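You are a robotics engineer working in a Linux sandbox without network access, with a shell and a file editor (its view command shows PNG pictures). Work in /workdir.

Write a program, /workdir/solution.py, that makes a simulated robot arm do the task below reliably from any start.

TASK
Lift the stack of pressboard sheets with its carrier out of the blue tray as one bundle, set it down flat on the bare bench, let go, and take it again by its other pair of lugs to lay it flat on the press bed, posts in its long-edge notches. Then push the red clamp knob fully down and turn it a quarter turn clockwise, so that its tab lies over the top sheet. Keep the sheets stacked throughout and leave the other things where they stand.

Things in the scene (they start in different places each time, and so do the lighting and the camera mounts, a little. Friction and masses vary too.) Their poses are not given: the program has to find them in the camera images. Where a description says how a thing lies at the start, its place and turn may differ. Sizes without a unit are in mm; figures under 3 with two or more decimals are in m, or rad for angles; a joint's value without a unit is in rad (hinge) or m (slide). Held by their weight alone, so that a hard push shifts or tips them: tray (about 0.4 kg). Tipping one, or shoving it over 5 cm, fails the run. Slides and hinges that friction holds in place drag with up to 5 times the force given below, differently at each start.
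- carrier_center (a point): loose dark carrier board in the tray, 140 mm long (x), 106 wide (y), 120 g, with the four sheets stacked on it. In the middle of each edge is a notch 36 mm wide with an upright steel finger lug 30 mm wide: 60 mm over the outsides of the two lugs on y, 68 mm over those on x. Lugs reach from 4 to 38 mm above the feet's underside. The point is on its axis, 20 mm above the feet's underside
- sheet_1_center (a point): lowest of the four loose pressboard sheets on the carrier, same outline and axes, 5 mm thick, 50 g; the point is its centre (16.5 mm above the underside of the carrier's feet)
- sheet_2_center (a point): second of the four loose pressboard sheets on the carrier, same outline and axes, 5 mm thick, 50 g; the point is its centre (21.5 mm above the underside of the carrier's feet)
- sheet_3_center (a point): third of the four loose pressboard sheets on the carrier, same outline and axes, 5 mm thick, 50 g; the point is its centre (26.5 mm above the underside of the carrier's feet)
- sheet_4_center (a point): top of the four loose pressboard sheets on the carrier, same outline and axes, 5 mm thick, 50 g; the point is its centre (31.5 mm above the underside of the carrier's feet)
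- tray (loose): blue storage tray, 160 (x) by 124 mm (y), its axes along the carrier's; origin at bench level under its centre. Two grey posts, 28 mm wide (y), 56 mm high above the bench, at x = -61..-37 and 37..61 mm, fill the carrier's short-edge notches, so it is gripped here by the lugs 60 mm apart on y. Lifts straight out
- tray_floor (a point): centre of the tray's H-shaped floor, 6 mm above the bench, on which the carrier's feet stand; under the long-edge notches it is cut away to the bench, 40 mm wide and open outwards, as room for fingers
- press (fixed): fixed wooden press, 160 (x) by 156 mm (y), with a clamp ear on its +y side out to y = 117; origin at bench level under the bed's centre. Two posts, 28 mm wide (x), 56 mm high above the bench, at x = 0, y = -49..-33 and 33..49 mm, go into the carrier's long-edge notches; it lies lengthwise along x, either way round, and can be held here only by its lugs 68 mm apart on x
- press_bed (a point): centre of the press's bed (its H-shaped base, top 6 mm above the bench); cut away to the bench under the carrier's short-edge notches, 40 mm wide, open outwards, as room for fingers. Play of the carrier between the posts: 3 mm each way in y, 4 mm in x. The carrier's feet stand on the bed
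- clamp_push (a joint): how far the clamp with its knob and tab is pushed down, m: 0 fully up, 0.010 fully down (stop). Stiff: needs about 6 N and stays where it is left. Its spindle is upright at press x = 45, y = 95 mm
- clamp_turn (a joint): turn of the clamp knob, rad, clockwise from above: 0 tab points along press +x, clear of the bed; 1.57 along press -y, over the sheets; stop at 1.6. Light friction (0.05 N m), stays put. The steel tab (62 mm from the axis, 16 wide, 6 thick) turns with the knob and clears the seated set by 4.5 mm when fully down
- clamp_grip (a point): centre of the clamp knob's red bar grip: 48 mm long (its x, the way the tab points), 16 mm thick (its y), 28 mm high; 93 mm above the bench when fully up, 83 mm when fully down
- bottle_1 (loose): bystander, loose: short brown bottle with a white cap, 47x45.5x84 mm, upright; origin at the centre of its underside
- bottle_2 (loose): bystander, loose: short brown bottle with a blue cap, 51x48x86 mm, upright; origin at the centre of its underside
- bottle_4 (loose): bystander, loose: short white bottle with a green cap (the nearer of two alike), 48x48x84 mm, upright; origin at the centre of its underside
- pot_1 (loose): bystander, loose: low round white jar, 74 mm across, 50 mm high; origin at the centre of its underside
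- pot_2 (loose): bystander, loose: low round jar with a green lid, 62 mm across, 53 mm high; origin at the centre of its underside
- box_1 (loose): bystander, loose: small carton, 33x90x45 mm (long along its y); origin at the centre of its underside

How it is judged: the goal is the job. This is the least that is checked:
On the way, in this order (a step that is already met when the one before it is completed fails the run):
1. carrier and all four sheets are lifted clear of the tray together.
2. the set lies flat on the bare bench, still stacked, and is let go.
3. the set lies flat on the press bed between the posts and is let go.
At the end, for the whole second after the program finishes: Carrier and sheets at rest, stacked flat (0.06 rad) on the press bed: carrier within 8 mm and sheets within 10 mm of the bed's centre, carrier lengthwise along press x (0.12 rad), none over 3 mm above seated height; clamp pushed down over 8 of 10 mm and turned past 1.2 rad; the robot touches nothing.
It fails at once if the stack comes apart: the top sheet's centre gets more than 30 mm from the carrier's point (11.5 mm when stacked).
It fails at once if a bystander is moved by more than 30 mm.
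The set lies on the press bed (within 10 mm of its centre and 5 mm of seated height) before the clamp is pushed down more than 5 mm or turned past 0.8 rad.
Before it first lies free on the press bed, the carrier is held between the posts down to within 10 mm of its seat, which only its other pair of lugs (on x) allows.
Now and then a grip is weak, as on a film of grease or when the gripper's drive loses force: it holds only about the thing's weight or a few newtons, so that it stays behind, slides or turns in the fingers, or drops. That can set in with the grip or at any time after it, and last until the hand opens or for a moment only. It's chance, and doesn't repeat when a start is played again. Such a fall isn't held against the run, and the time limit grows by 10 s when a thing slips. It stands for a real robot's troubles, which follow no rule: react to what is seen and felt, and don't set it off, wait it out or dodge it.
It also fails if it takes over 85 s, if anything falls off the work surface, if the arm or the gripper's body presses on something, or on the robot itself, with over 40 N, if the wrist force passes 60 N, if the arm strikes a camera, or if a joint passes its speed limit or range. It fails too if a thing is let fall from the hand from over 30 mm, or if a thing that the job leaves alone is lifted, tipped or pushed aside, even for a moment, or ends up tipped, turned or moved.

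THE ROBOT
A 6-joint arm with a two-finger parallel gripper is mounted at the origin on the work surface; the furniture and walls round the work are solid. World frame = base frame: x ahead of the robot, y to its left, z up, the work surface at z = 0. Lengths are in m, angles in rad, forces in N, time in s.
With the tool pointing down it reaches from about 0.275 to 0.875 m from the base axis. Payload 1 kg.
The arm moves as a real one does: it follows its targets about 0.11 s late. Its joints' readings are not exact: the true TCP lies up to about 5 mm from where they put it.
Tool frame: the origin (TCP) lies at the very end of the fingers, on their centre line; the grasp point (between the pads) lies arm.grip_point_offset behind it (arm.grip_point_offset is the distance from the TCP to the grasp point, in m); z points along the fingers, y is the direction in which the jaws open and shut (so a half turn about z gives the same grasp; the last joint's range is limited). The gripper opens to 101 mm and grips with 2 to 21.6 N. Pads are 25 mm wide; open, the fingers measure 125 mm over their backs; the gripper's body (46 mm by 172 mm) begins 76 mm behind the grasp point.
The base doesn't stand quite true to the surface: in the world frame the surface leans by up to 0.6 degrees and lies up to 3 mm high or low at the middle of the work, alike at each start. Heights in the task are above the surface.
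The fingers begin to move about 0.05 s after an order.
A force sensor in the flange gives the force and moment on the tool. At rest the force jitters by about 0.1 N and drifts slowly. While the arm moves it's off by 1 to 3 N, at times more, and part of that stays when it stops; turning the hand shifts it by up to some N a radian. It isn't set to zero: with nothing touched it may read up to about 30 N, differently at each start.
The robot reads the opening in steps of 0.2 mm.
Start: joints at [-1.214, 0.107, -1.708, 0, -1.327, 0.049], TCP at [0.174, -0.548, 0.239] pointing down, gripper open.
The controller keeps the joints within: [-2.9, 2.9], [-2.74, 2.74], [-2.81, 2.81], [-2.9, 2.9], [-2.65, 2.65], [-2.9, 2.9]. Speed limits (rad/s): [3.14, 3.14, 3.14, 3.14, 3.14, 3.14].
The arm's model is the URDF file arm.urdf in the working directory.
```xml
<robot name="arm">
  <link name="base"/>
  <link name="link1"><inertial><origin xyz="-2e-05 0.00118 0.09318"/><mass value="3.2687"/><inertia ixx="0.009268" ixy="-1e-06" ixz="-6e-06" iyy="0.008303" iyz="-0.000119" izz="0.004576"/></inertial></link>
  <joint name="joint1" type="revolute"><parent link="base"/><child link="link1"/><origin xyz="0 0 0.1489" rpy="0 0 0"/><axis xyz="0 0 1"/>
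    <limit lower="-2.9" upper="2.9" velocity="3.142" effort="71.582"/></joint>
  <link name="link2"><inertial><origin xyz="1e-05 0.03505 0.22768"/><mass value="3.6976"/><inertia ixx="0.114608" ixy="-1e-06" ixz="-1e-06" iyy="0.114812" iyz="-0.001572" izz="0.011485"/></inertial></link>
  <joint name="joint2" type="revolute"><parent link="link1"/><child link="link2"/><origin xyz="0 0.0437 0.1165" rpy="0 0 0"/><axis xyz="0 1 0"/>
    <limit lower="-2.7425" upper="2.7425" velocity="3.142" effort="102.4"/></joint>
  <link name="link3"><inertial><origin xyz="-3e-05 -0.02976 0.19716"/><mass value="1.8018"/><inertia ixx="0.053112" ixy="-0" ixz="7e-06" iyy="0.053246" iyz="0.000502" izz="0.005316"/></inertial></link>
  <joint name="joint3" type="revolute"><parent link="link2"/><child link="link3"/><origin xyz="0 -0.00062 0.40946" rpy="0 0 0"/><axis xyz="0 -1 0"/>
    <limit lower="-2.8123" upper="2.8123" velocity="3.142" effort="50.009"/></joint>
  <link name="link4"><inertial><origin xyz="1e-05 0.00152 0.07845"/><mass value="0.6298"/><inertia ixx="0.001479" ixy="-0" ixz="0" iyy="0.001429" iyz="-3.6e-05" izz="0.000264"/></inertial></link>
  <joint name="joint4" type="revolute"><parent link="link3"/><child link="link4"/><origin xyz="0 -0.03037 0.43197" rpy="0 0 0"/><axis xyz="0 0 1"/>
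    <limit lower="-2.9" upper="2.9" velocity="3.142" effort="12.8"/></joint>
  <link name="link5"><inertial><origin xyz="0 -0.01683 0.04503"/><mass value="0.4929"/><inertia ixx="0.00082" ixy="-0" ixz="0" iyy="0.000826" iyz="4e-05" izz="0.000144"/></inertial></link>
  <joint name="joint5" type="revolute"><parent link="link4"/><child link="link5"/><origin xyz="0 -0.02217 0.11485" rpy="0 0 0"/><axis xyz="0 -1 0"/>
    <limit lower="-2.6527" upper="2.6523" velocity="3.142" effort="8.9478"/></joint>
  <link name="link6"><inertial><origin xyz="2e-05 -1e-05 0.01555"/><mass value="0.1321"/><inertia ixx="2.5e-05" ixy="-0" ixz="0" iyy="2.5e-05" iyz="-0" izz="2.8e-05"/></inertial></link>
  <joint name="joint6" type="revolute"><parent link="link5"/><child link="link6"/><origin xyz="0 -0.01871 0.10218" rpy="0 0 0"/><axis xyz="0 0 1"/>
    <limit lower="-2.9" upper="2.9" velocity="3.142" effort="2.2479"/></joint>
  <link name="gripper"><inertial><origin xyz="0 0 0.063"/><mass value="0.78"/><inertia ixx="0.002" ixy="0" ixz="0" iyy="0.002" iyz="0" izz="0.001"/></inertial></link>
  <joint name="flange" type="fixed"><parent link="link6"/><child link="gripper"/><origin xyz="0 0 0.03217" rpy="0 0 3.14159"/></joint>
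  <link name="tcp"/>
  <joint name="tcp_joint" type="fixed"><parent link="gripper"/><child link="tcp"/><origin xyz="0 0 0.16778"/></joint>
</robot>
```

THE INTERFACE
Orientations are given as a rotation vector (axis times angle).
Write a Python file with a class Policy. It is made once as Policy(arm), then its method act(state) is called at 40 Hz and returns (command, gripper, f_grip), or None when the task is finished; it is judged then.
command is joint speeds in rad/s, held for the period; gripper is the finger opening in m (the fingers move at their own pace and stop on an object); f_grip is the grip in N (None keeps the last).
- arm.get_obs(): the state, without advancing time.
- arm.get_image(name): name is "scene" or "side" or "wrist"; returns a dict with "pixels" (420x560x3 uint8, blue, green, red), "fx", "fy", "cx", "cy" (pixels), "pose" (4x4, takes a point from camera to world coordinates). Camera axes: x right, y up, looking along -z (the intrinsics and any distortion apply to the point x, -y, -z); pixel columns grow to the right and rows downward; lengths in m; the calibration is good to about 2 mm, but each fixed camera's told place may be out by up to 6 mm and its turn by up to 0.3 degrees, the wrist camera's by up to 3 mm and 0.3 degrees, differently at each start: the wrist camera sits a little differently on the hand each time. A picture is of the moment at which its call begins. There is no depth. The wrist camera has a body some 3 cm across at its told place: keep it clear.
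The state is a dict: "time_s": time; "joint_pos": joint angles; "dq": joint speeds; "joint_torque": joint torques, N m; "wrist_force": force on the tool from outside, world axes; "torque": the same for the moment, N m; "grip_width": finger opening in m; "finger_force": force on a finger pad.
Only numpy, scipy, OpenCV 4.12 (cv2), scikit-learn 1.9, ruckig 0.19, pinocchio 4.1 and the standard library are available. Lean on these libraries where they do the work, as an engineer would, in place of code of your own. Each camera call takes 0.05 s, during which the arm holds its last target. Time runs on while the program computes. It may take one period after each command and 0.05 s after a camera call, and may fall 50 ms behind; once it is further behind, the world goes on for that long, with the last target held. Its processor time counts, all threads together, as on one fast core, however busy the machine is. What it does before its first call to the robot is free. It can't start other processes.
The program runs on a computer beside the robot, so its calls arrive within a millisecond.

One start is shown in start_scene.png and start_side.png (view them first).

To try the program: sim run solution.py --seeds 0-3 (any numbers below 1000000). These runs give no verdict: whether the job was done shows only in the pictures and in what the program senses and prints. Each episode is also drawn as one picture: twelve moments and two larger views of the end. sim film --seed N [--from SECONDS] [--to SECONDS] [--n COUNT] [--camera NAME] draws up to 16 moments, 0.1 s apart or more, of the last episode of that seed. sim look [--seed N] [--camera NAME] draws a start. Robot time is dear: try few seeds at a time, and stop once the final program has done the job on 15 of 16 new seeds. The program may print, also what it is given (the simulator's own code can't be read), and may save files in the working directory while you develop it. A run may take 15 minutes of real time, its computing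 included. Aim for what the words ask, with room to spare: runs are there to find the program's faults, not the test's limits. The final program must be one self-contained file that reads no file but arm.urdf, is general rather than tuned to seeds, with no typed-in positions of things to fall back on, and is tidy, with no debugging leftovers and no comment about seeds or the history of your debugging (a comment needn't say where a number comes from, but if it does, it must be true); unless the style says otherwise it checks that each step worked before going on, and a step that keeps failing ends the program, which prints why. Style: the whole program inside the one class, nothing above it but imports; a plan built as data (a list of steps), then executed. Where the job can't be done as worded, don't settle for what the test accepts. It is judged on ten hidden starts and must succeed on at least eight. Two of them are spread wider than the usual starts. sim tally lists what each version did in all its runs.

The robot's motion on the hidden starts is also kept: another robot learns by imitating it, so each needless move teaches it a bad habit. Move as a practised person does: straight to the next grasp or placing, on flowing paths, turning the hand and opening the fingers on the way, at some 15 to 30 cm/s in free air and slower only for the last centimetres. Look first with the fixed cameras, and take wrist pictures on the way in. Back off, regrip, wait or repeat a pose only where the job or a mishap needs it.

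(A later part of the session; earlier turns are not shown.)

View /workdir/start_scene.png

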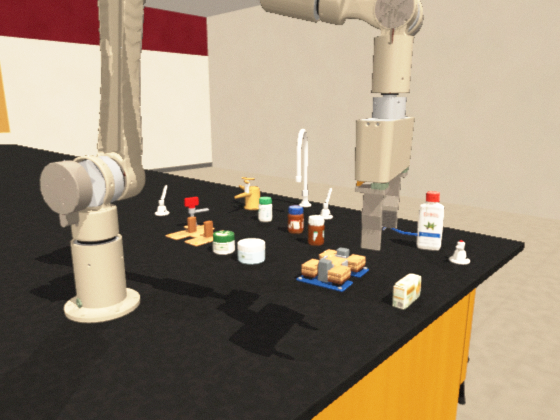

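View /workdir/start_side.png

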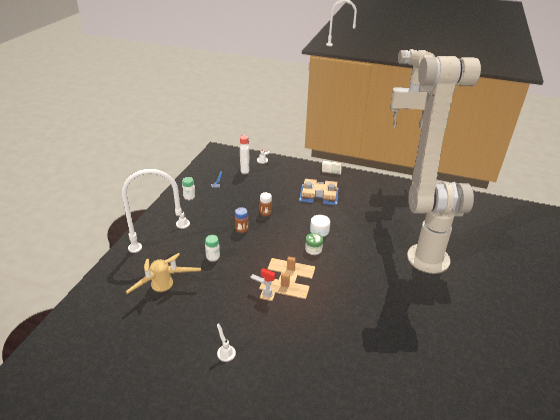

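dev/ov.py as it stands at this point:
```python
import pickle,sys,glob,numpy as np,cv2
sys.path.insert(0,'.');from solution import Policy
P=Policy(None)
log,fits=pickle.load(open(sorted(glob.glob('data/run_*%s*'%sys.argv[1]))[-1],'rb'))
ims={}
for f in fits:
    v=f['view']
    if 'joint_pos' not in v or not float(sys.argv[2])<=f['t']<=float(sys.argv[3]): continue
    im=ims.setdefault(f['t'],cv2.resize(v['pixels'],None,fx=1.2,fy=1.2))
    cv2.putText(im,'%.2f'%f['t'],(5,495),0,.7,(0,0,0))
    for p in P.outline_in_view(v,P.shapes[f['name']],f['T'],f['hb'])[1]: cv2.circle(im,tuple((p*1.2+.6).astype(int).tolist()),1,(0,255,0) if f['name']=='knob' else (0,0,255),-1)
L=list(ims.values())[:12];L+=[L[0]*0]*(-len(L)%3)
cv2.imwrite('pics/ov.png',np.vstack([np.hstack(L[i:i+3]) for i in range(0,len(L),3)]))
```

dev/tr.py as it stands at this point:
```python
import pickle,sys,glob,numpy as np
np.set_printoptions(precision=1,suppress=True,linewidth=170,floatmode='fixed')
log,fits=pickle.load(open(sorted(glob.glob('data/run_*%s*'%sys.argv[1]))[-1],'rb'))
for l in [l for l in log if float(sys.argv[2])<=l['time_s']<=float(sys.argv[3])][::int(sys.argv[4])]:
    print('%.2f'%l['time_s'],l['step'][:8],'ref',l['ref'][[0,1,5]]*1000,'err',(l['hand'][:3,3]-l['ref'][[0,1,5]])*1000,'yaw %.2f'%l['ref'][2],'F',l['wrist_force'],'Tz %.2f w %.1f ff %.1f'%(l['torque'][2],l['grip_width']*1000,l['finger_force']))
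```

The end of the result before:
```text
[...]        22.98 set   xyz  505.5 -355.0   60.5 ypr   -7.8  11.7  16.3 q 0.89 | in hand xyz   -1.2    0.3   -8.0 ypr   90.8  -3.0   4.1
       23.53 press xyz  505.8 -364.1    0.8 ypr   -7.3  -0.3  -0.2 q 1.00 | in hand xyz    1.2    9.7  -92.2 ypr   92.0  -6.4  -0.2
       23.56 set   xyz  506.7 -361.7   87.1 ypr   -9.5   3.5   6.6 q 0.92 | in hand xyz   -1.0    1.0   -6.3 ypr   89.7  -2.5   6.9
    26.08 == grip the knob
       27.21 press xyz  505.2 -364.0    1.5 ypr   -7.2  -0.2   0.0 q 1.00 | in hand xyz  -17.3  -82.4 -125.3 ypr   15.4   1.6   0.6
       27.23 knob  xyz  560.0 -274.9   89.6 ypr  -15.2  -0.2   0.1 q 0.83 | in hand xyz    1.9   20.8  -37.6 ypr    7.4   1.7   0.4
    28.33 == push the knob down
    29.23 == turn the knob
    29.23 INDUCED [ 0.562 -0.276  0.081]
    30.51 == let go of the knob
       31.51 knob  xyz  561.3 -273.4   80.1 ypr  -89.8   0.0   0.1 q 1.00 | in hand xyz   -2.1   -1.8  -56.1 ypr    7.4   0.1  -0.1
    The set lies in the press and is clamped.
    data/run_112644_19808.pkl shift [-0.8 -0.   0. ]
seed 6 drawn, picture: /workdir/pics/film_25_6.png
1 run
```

```bash
cd /workdir; python dev/ov.py 19731 5 16; cp pics/ov.png pics/ov1.png; python dev/ov.py 19808 17 32; python dev/tr.py 19808 17.8 18.4 1; python dev/tr.py 19808 23.5 26 4;python dev/tr.py 19808 5.5 6.6 2
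```

View /workdir/pics/ov1.png

View /workdir/pics/ov.png

```text
17.81 lay it i ref [ 519.3 -337.0  138.7] err [ 9.7 29.3  0.7] yaw -1.70 F [-1.5  7.8 -2.9] Tz -0.15 w 67.9 ff 21.6
17.83 lay it i ref [ 517.7 -341.7  138.7] err [ 9.1 27.7  0.7] yaw -1.70 F [-0.8  7.7 -2.7] Tz -0.16 w 67.9 ff 21.6
17.86 lay it i ref [ 514.8 -349.8  138.7] err [ 9.7 29.7  0.7] yaw -1.70 F [-0.2  6.8 -3.1] Tz -0.17 w 67.9 ff 21.6
17.88 lay it i ref [ 512.5 -356.2  138.7] err [ 9.9 30.2  0.6] yaw -1.70 F [ 0.2  7.1 -1.6] Tz -0.17 w 67.9 ff 21.6
17.96 lay it i ref [ 511.6 -358.8  138.7] err [ 6.0 15.7  2.8] yaw -1.70 F [-1.6  6.3  1.2] Tz -0.16 w 70.2 ff 0.0
17.98 lay it i ref [ 510.9 -360.9  138.7] err [ 5.8 12.2  3.9] yaw -1.70 F [-1.5  5.3  1.8] Tz -0.16 w 70.6 ff 0.0
18.01 lay it i ref [ 510.3 -362.5  138.7] err [5.5 9.9 4.7] yaw -1.70 F [-1.4  5.3  1.4] Tz -0.15 w 70.6 ff 0.0
18.03 lay it i ref [ 509.8 -363.8  138.5] err [5.0 8.7 5.2] yaw -1.70 F [-1.2  7.3  1.6] Tz -0.16 w 70.8 ff 0.0
18.06 lay it i ref [ 509.3 -364.6  138.2] err [4.8 7.5 5.4] yaw -1.70 F [-1.1  8.1  2.6] Tz -0.15 w 70.8 ff 0.0
18.08 lay it i ref [ 508.8 -365.1  137.8] err [4.7 5.9 5.3] yaw -1.70 F [-0.7  7.4  1.0] Tz -0.15 w 70.8 ff 0.0
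18.11 lay it i ref [ 508.3 -365.4  137.1] err [4.1 4.0 5.2] yaw -1.70 F [-1.3  6.3  0.7] Tz -0.15 w 70.8 ff 0.0
18.13 lay it i ref [ 507.9 -365.4  136.1] err [3.3 2.1 5.3] yaw -1.70 F [-0.9  6.2  1.4] Tz -0.14 w 70.8 ff 0.0
18.16 lay it i ref [ 507.4 -365.3  134.8] err [2.4 0.7 5.6] yaw -1.70 F [-1.6  4.8  0.6] Tz -0.13 w 70.8 ff 0.0
18.18 lay it i ref [ 506.9 -365.0  133.1] err [ 1.9 -0.3  6.4] yaw -1.70 F [-0.6  7.1  1.8] Tz -0.18 w 70.8 ff 0.0
18.21 lay it i ref [ 506.4 -364.7  131.2] err [ 2.0 -0.9  7.6] yaw -1.70 F [-1.4  7.5  1.2] Tz -0.18 w 69.9 ff 0.0
18.23 lay it i ref [ 506.0 -364.3  129.1] err [ 2.6 -1.3  9.0] yaw -1.70 F [-1.3  7.4  1.2] Tz -0.16 w 67.9 ff 0.0
18.26 lay it i ref [ 505.7 -364.1  126.9] err [ 3.2 -1.6 10.6] yaw -1.70 F [-1.1  6.9  1.4] Tz -0.13 w 65.0 ff 0.0
18.28 lay it i ref [ 505.5 -363.9  136.5] err [ 3.4 -1.7  0.0] yaw -1.70 F [-0.7  7.1  1.7] Tz -0.15 w 62.2 ff 0.0
18.31 lay it i ref [ 505.6 -363.9  136.5] err [ 3.1 -1.5 -1.3] yaw -1.70 F [-1.3  7.1  2.3] Tz -0.13 w 58.8 ff 0.0
18.33 lay it i ref [ 505.8 -364.0  136.5] err [ 2.3 -1.1 -3.0] yaw -1.70 F [-1.5  5.7  1.3] Tz -0.13 w 55.5 ff 0.0
18.36 lay it i ref [ 506.2 -364.2  136.5] err [ 0.7 -0.1 -4.8] yaw -1.70 F [-1.5  6.5 -0.0] Tz -0.14 w 56.4 ff 0.0
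18.38 lay it i ref [ 506.8 -364.4  136.5] err [-1.8  1.4 -6.1] yaw -1.70 F [-1.4  7.4 -0.8] Tz -0.18 w 58.6 ff 0.0
23.53 lay it i ref [ 505.9 -364.5   78.1] err [-0.1  2.1  9.4] yaw -1.71 F [-1.2  6.3 -2.9] Tz -0.14 w 68.6 ff 21.3
23.63 lay it i ref [ 505.7 -364.6   76.9] err [-1.2  2.8  4.8] yaw -1.71 F [-0.2  6.2 -3.0] Tz -0.14 w 68.6 ff 21.3
23.73 lay it i ref [ 505.5 -364.5   76.8] err [-1.2  1.4  2.3] yaw -1.70 F [-2.6  7.3 -2.7] Tz -0.17 w 68.6 ff 21.3
23.83 lay it i ref [ 505.2 -364.3   76.8] err [ 0.4 -0.8  1.6] yaw -1.70 F [-1.1  7.2 -3.1] Tz -0.17 w 68.6 ff 21.3
23.93 lay it i ref [ 505.0 -364.2   75.2] err [-0.1 -0.2  3.1] yaw -1.69 F [-1.0  6.8 -3.2] Tz -0.14 w 68.6 ff 21.3
24.03 lay it i ref [ 505.0 -364.2   70.5] err [-0.5  0.9  6.8] yaw -1.69 F [-1.1  7.8 -2.0] Tz -0.15 w 68.6 ff 21.3
24.13 lay it i ref [ 505.0 -364.2   65.0] err [ 0.4 -0.3  8.8] yaw -1.69 F [-1.1  6.7 -2.0] Tz -0.14 w 68.6 ff 21.3
24.23 lay it i ref [ 505.0 -364.2   59.5] err [ 0.2 -0.1  8.2] yaw -1.69 F [-1.6  6.6 -3.3] Tz -0.13 w 68.6 ff 21.3
24.33 lay it i ref [ 505.0 -364.2   54.0] err [-0.6  0.2  6.7] yaw -1.69 F [-1.6  6.7 -2.3] Tz -0.16 w 68.6 ff 21.3
24.43 lay it i ref [ 505.0 -364.2   48.5] err [-0.5  0.2  6.2] yaw -1.69 F [-1.8  7.1 -3.2] Tz -0.14 w 68.6 ff 21.3
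24.53 lay it i ref [ 505.0 -364.2   43.0] err [-0.2 -0.1  6.4] yaw -1.69 F [-1.8  7.4 -2.1] Tz -0.16 w 68.6 ff 21.3
24.63 lay it i ref [ 505.0 -364.2   37.5] err [-0.1 -0.0  6.3] yaw -1.69 F [-1.6  8.3 -2.1] Tz -0.15 w 68.6 ff 21.3
24.73 lay it i ref [ 505.0 -364.2   32.0] err [-0.2  0.1  6.2] yaw -1.69 F [-2.5  7.6 -2.1] Tz -0.16 w 68.6 ff 21.3
24.83 lay it i ref [ 505.0 -364.2   26.5] err [-0.1  0.1  6.1] yaw -1.69 F [-1.7  7.1 -2.2] Tz -0.14 w 68.6 ff 21.3
24.93 lay it i ref [ 505.0 -364.2   21.2] err [-0.0  0.1  5.9] yaw -1.69 F [-0.8  6.1 -2.0] Tz -0.14 w 68.6 ff 21.3
25.03 lay it i ref [ 505.0 -364.2   17.7] err [-0.1  0.1  3.9] yaw -1.69 F [-1.6  7.1 -2.3] Tz -0.14 w 68.6 ff 21.3
25.13 lay it i ref [ 505.0 -364.2   15.0] err [-0.6  0.4  2.1] yaw -1.69 F [-1.2  7.9 -2.5] Tz -0.16 w 68.6 ff 21.3
25.23 lay it i ref [ 505.0 -364.2   11.6] err [-0.2  0.2  3.1] yaw -1.69 F [-1.9  7.7 -2.0] Tz -0.14 w 68.6 ff 21.3
25.33 lay it i ref [ 505.0 -364.2    8.1] err [ 0.6 -0.4  4.3] yaw -1.69 F [-0.5  6.9 -0.4] Tz -0.14 w 68.6 ff 21.2
25.43 lay it i ref [ 505.0 -364.2   11.6] err [ 0.6 -0.8  0.0] yaw -1.69 F [-1.7  9.1  5.3] Tz -0.22 w 68.6 ff 21.0
25.53 lay it i ref [ 505.0 -364.2   11.6] err [ 2.2 -1.6 -1.9] yaw -1.69 F [ 0.9  6.1 -1.0] Tz -0.12 w 71.5 ff 0.0
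25.63 lay it i ref [ 505.0 -364.2   12.1] err [ 0.4  0.1 -1.8] yaw -1.69 F [-2.8  7.1 -0.5] Tz -0.15 w 83.0 ff 0.0
25.73 lay it i ref [ 505.0 -364.2   15.6] err [ 0.9 -0.7 -3.9] yaw -1.69 F [-1.7  6.9  0.3] Tz -0.11 w 86.1 ff 0.0
25.83 lay it i ref [ 505.0 -364.2   24.9] err [ -0.9   0.9 -12.7] yaw -1.69 F [-0.2  6.9 -0.4] Tz -0.17 w 86.6 ff 0.0
25.93 lay it i ref [ 505.0 -364.2   40.5] err [ -1.9   1.1 -20.7] yaw -1.69 F [-1.4  6.5 -1.5] Tz -0.14 w 86.6 ff 0.0
5.50 take the ref [538.1 212.9  18.4] err [0.4 0.2 0.0] yaw -0.15 F [-9.6  7.8  1.8] Tz -0.45 w 62.6 ff 0.0
5.55 take the ref [538.1 212.9  18.4] err [0.6 0.9 0.0] yaw -0.15 F [-9.4  7.4  0.7] Tz -0.45 w 59.9 ff 21.6
5.60 take the ref [538.1 212.9  18.4] err [ 0.6  0.8 -0.0] yaw -0.15 F [-9.8  8.2  0.7] Tz -0.41 w 59.9 ff 21.6
5.65 take the ref [538.1 212.9  18.6] err [ 0.4  0.7 -0.3] yaw -0.15 F [-9.0  7.8  1.1] Tz -0.38 w 60.8 ff 0.0
5.70 take the ref [538.1 212.9  19.2] err [-0.3  0.0 -1.2] yaw -0.15 F [-10.1   8.2   1.0] Tz -0.43 w 62.2 ff 0.0
5.75 take the ref [538.1 212.9  20.4] err [-0.5 -0.0 -2.6] yaw -0.15 F [-10.2   8.3   0.8] Tz -0.45 w 62.6 ff 0.0
5.80 take the ref [538.1 212.9  22.3] err [-0.5  0.2 -4.2] yaw -0.15 F [-10.4   7.9   0.5] Tz -0.48 w 62.8 ff 0.0
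5.85 take the ref [538.1 212.9  25.1] err [-0.7 -0.0 -6.1] yaw -0.15 F [-9.7  7.4  0.4] Tz -0.43 w 62.8 ff 0.0
5.90 take the ref [538.1 212.9  28.9] err [-0.9 -0.3 -8.6] yaw -0.15 F [-9.2  8.2 -0.1] Tz -0.44 w 62.8 ff 0.0
5.95 take the ref [538.1 212.9  33.5] err [ -1.5  -0.4 -11.2] yaw -0.15 F [-9.4  8.7 -0.6] Tz -0.45 w 63.0 ff 0.3
6.00 take the ref [538.1 212.9  38.8] err [ -1.8  -0.4 -13.4] yaw -0.15 F [-10.2   8.4  -0.9] Tz -0.46 w 63.0 ff 0.2
6.05 take the ref [538.1 212.9  47.4] err [ -1.6  -0.4 -17.6] yaw -0.15 F [-9.9  8.0  0.6] Tz -0.42 w 63.0 ff 0.1
6.15 take the ref [538.0 212.9  56.4] err [ -0.8  -0.2 -14.6] yaw -0.15 F [-10.3   8.2   0.3] Tz -0.43 w 63.0 ff 0.0
6.20 take the ref [537.8 212.9  62.2] err [  0.8   0.6 -14.0] yaw -0.15 F [-10.0   8.6   2.0] Tz -0.42 w 63.0 ff 0.0
6.25 take the ref [537.4 212.8  67.4] err [  1.5   0.7 -13.7] yaw -0.15 F [-9.4  8.9  2.0] Tz -0.47 w 63.0 ff 0.0
6.30 take the ref [537.3 212.7  71.7] err [  0.3   0.0 -12.3] yaw -0.15 F [-10.1   7.6   0.5] Tz -0.45 w 63.0 ff 0.0
6.35 take the ref [537.3 212.7  74.7] err [ 0.5  0.4 -9.6] yaw -0.15 F [-10.2   8.5   1.0] Tz -0.45 w 63.0 ff 0.0
6.40 take the ref [537.3 212.7  76.1] err [ 0.9  0.5 -5.6] yaw -0.15 F [-11.1   7.8   0.6] Tz -0.45 w 63.0 ff 0.0
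6.45 take the ref [537.3 212.7  75.8] err [ 1.2  0.4 -1.2] yaw -0.15 F [-10.0   7.2   0.8] Tz -0.42 w 63.0 ff 0.0
6.50 take the ref [537.3 212.7  74.3] err [1.5 0.7 2.5] yaw -0.15 F [-9.8  8.0  0.6] Tz -0.46 w 63.0 ff 0.0
6.55 take the ref [537.3 212.7  71.9] err [1.2 0.7 5.3] yaw -0.15 F [-10.4   7.7   1.0] Tz -0.44 w 61.9 ff 0.0
6.60 take the ref [537.3 212.7  69.1] err [0.7 0.3 7.0] yaw -0.15 F [-9.5  7.4  0.6] Tz -0.43 w 57.1 ff 0.0
```

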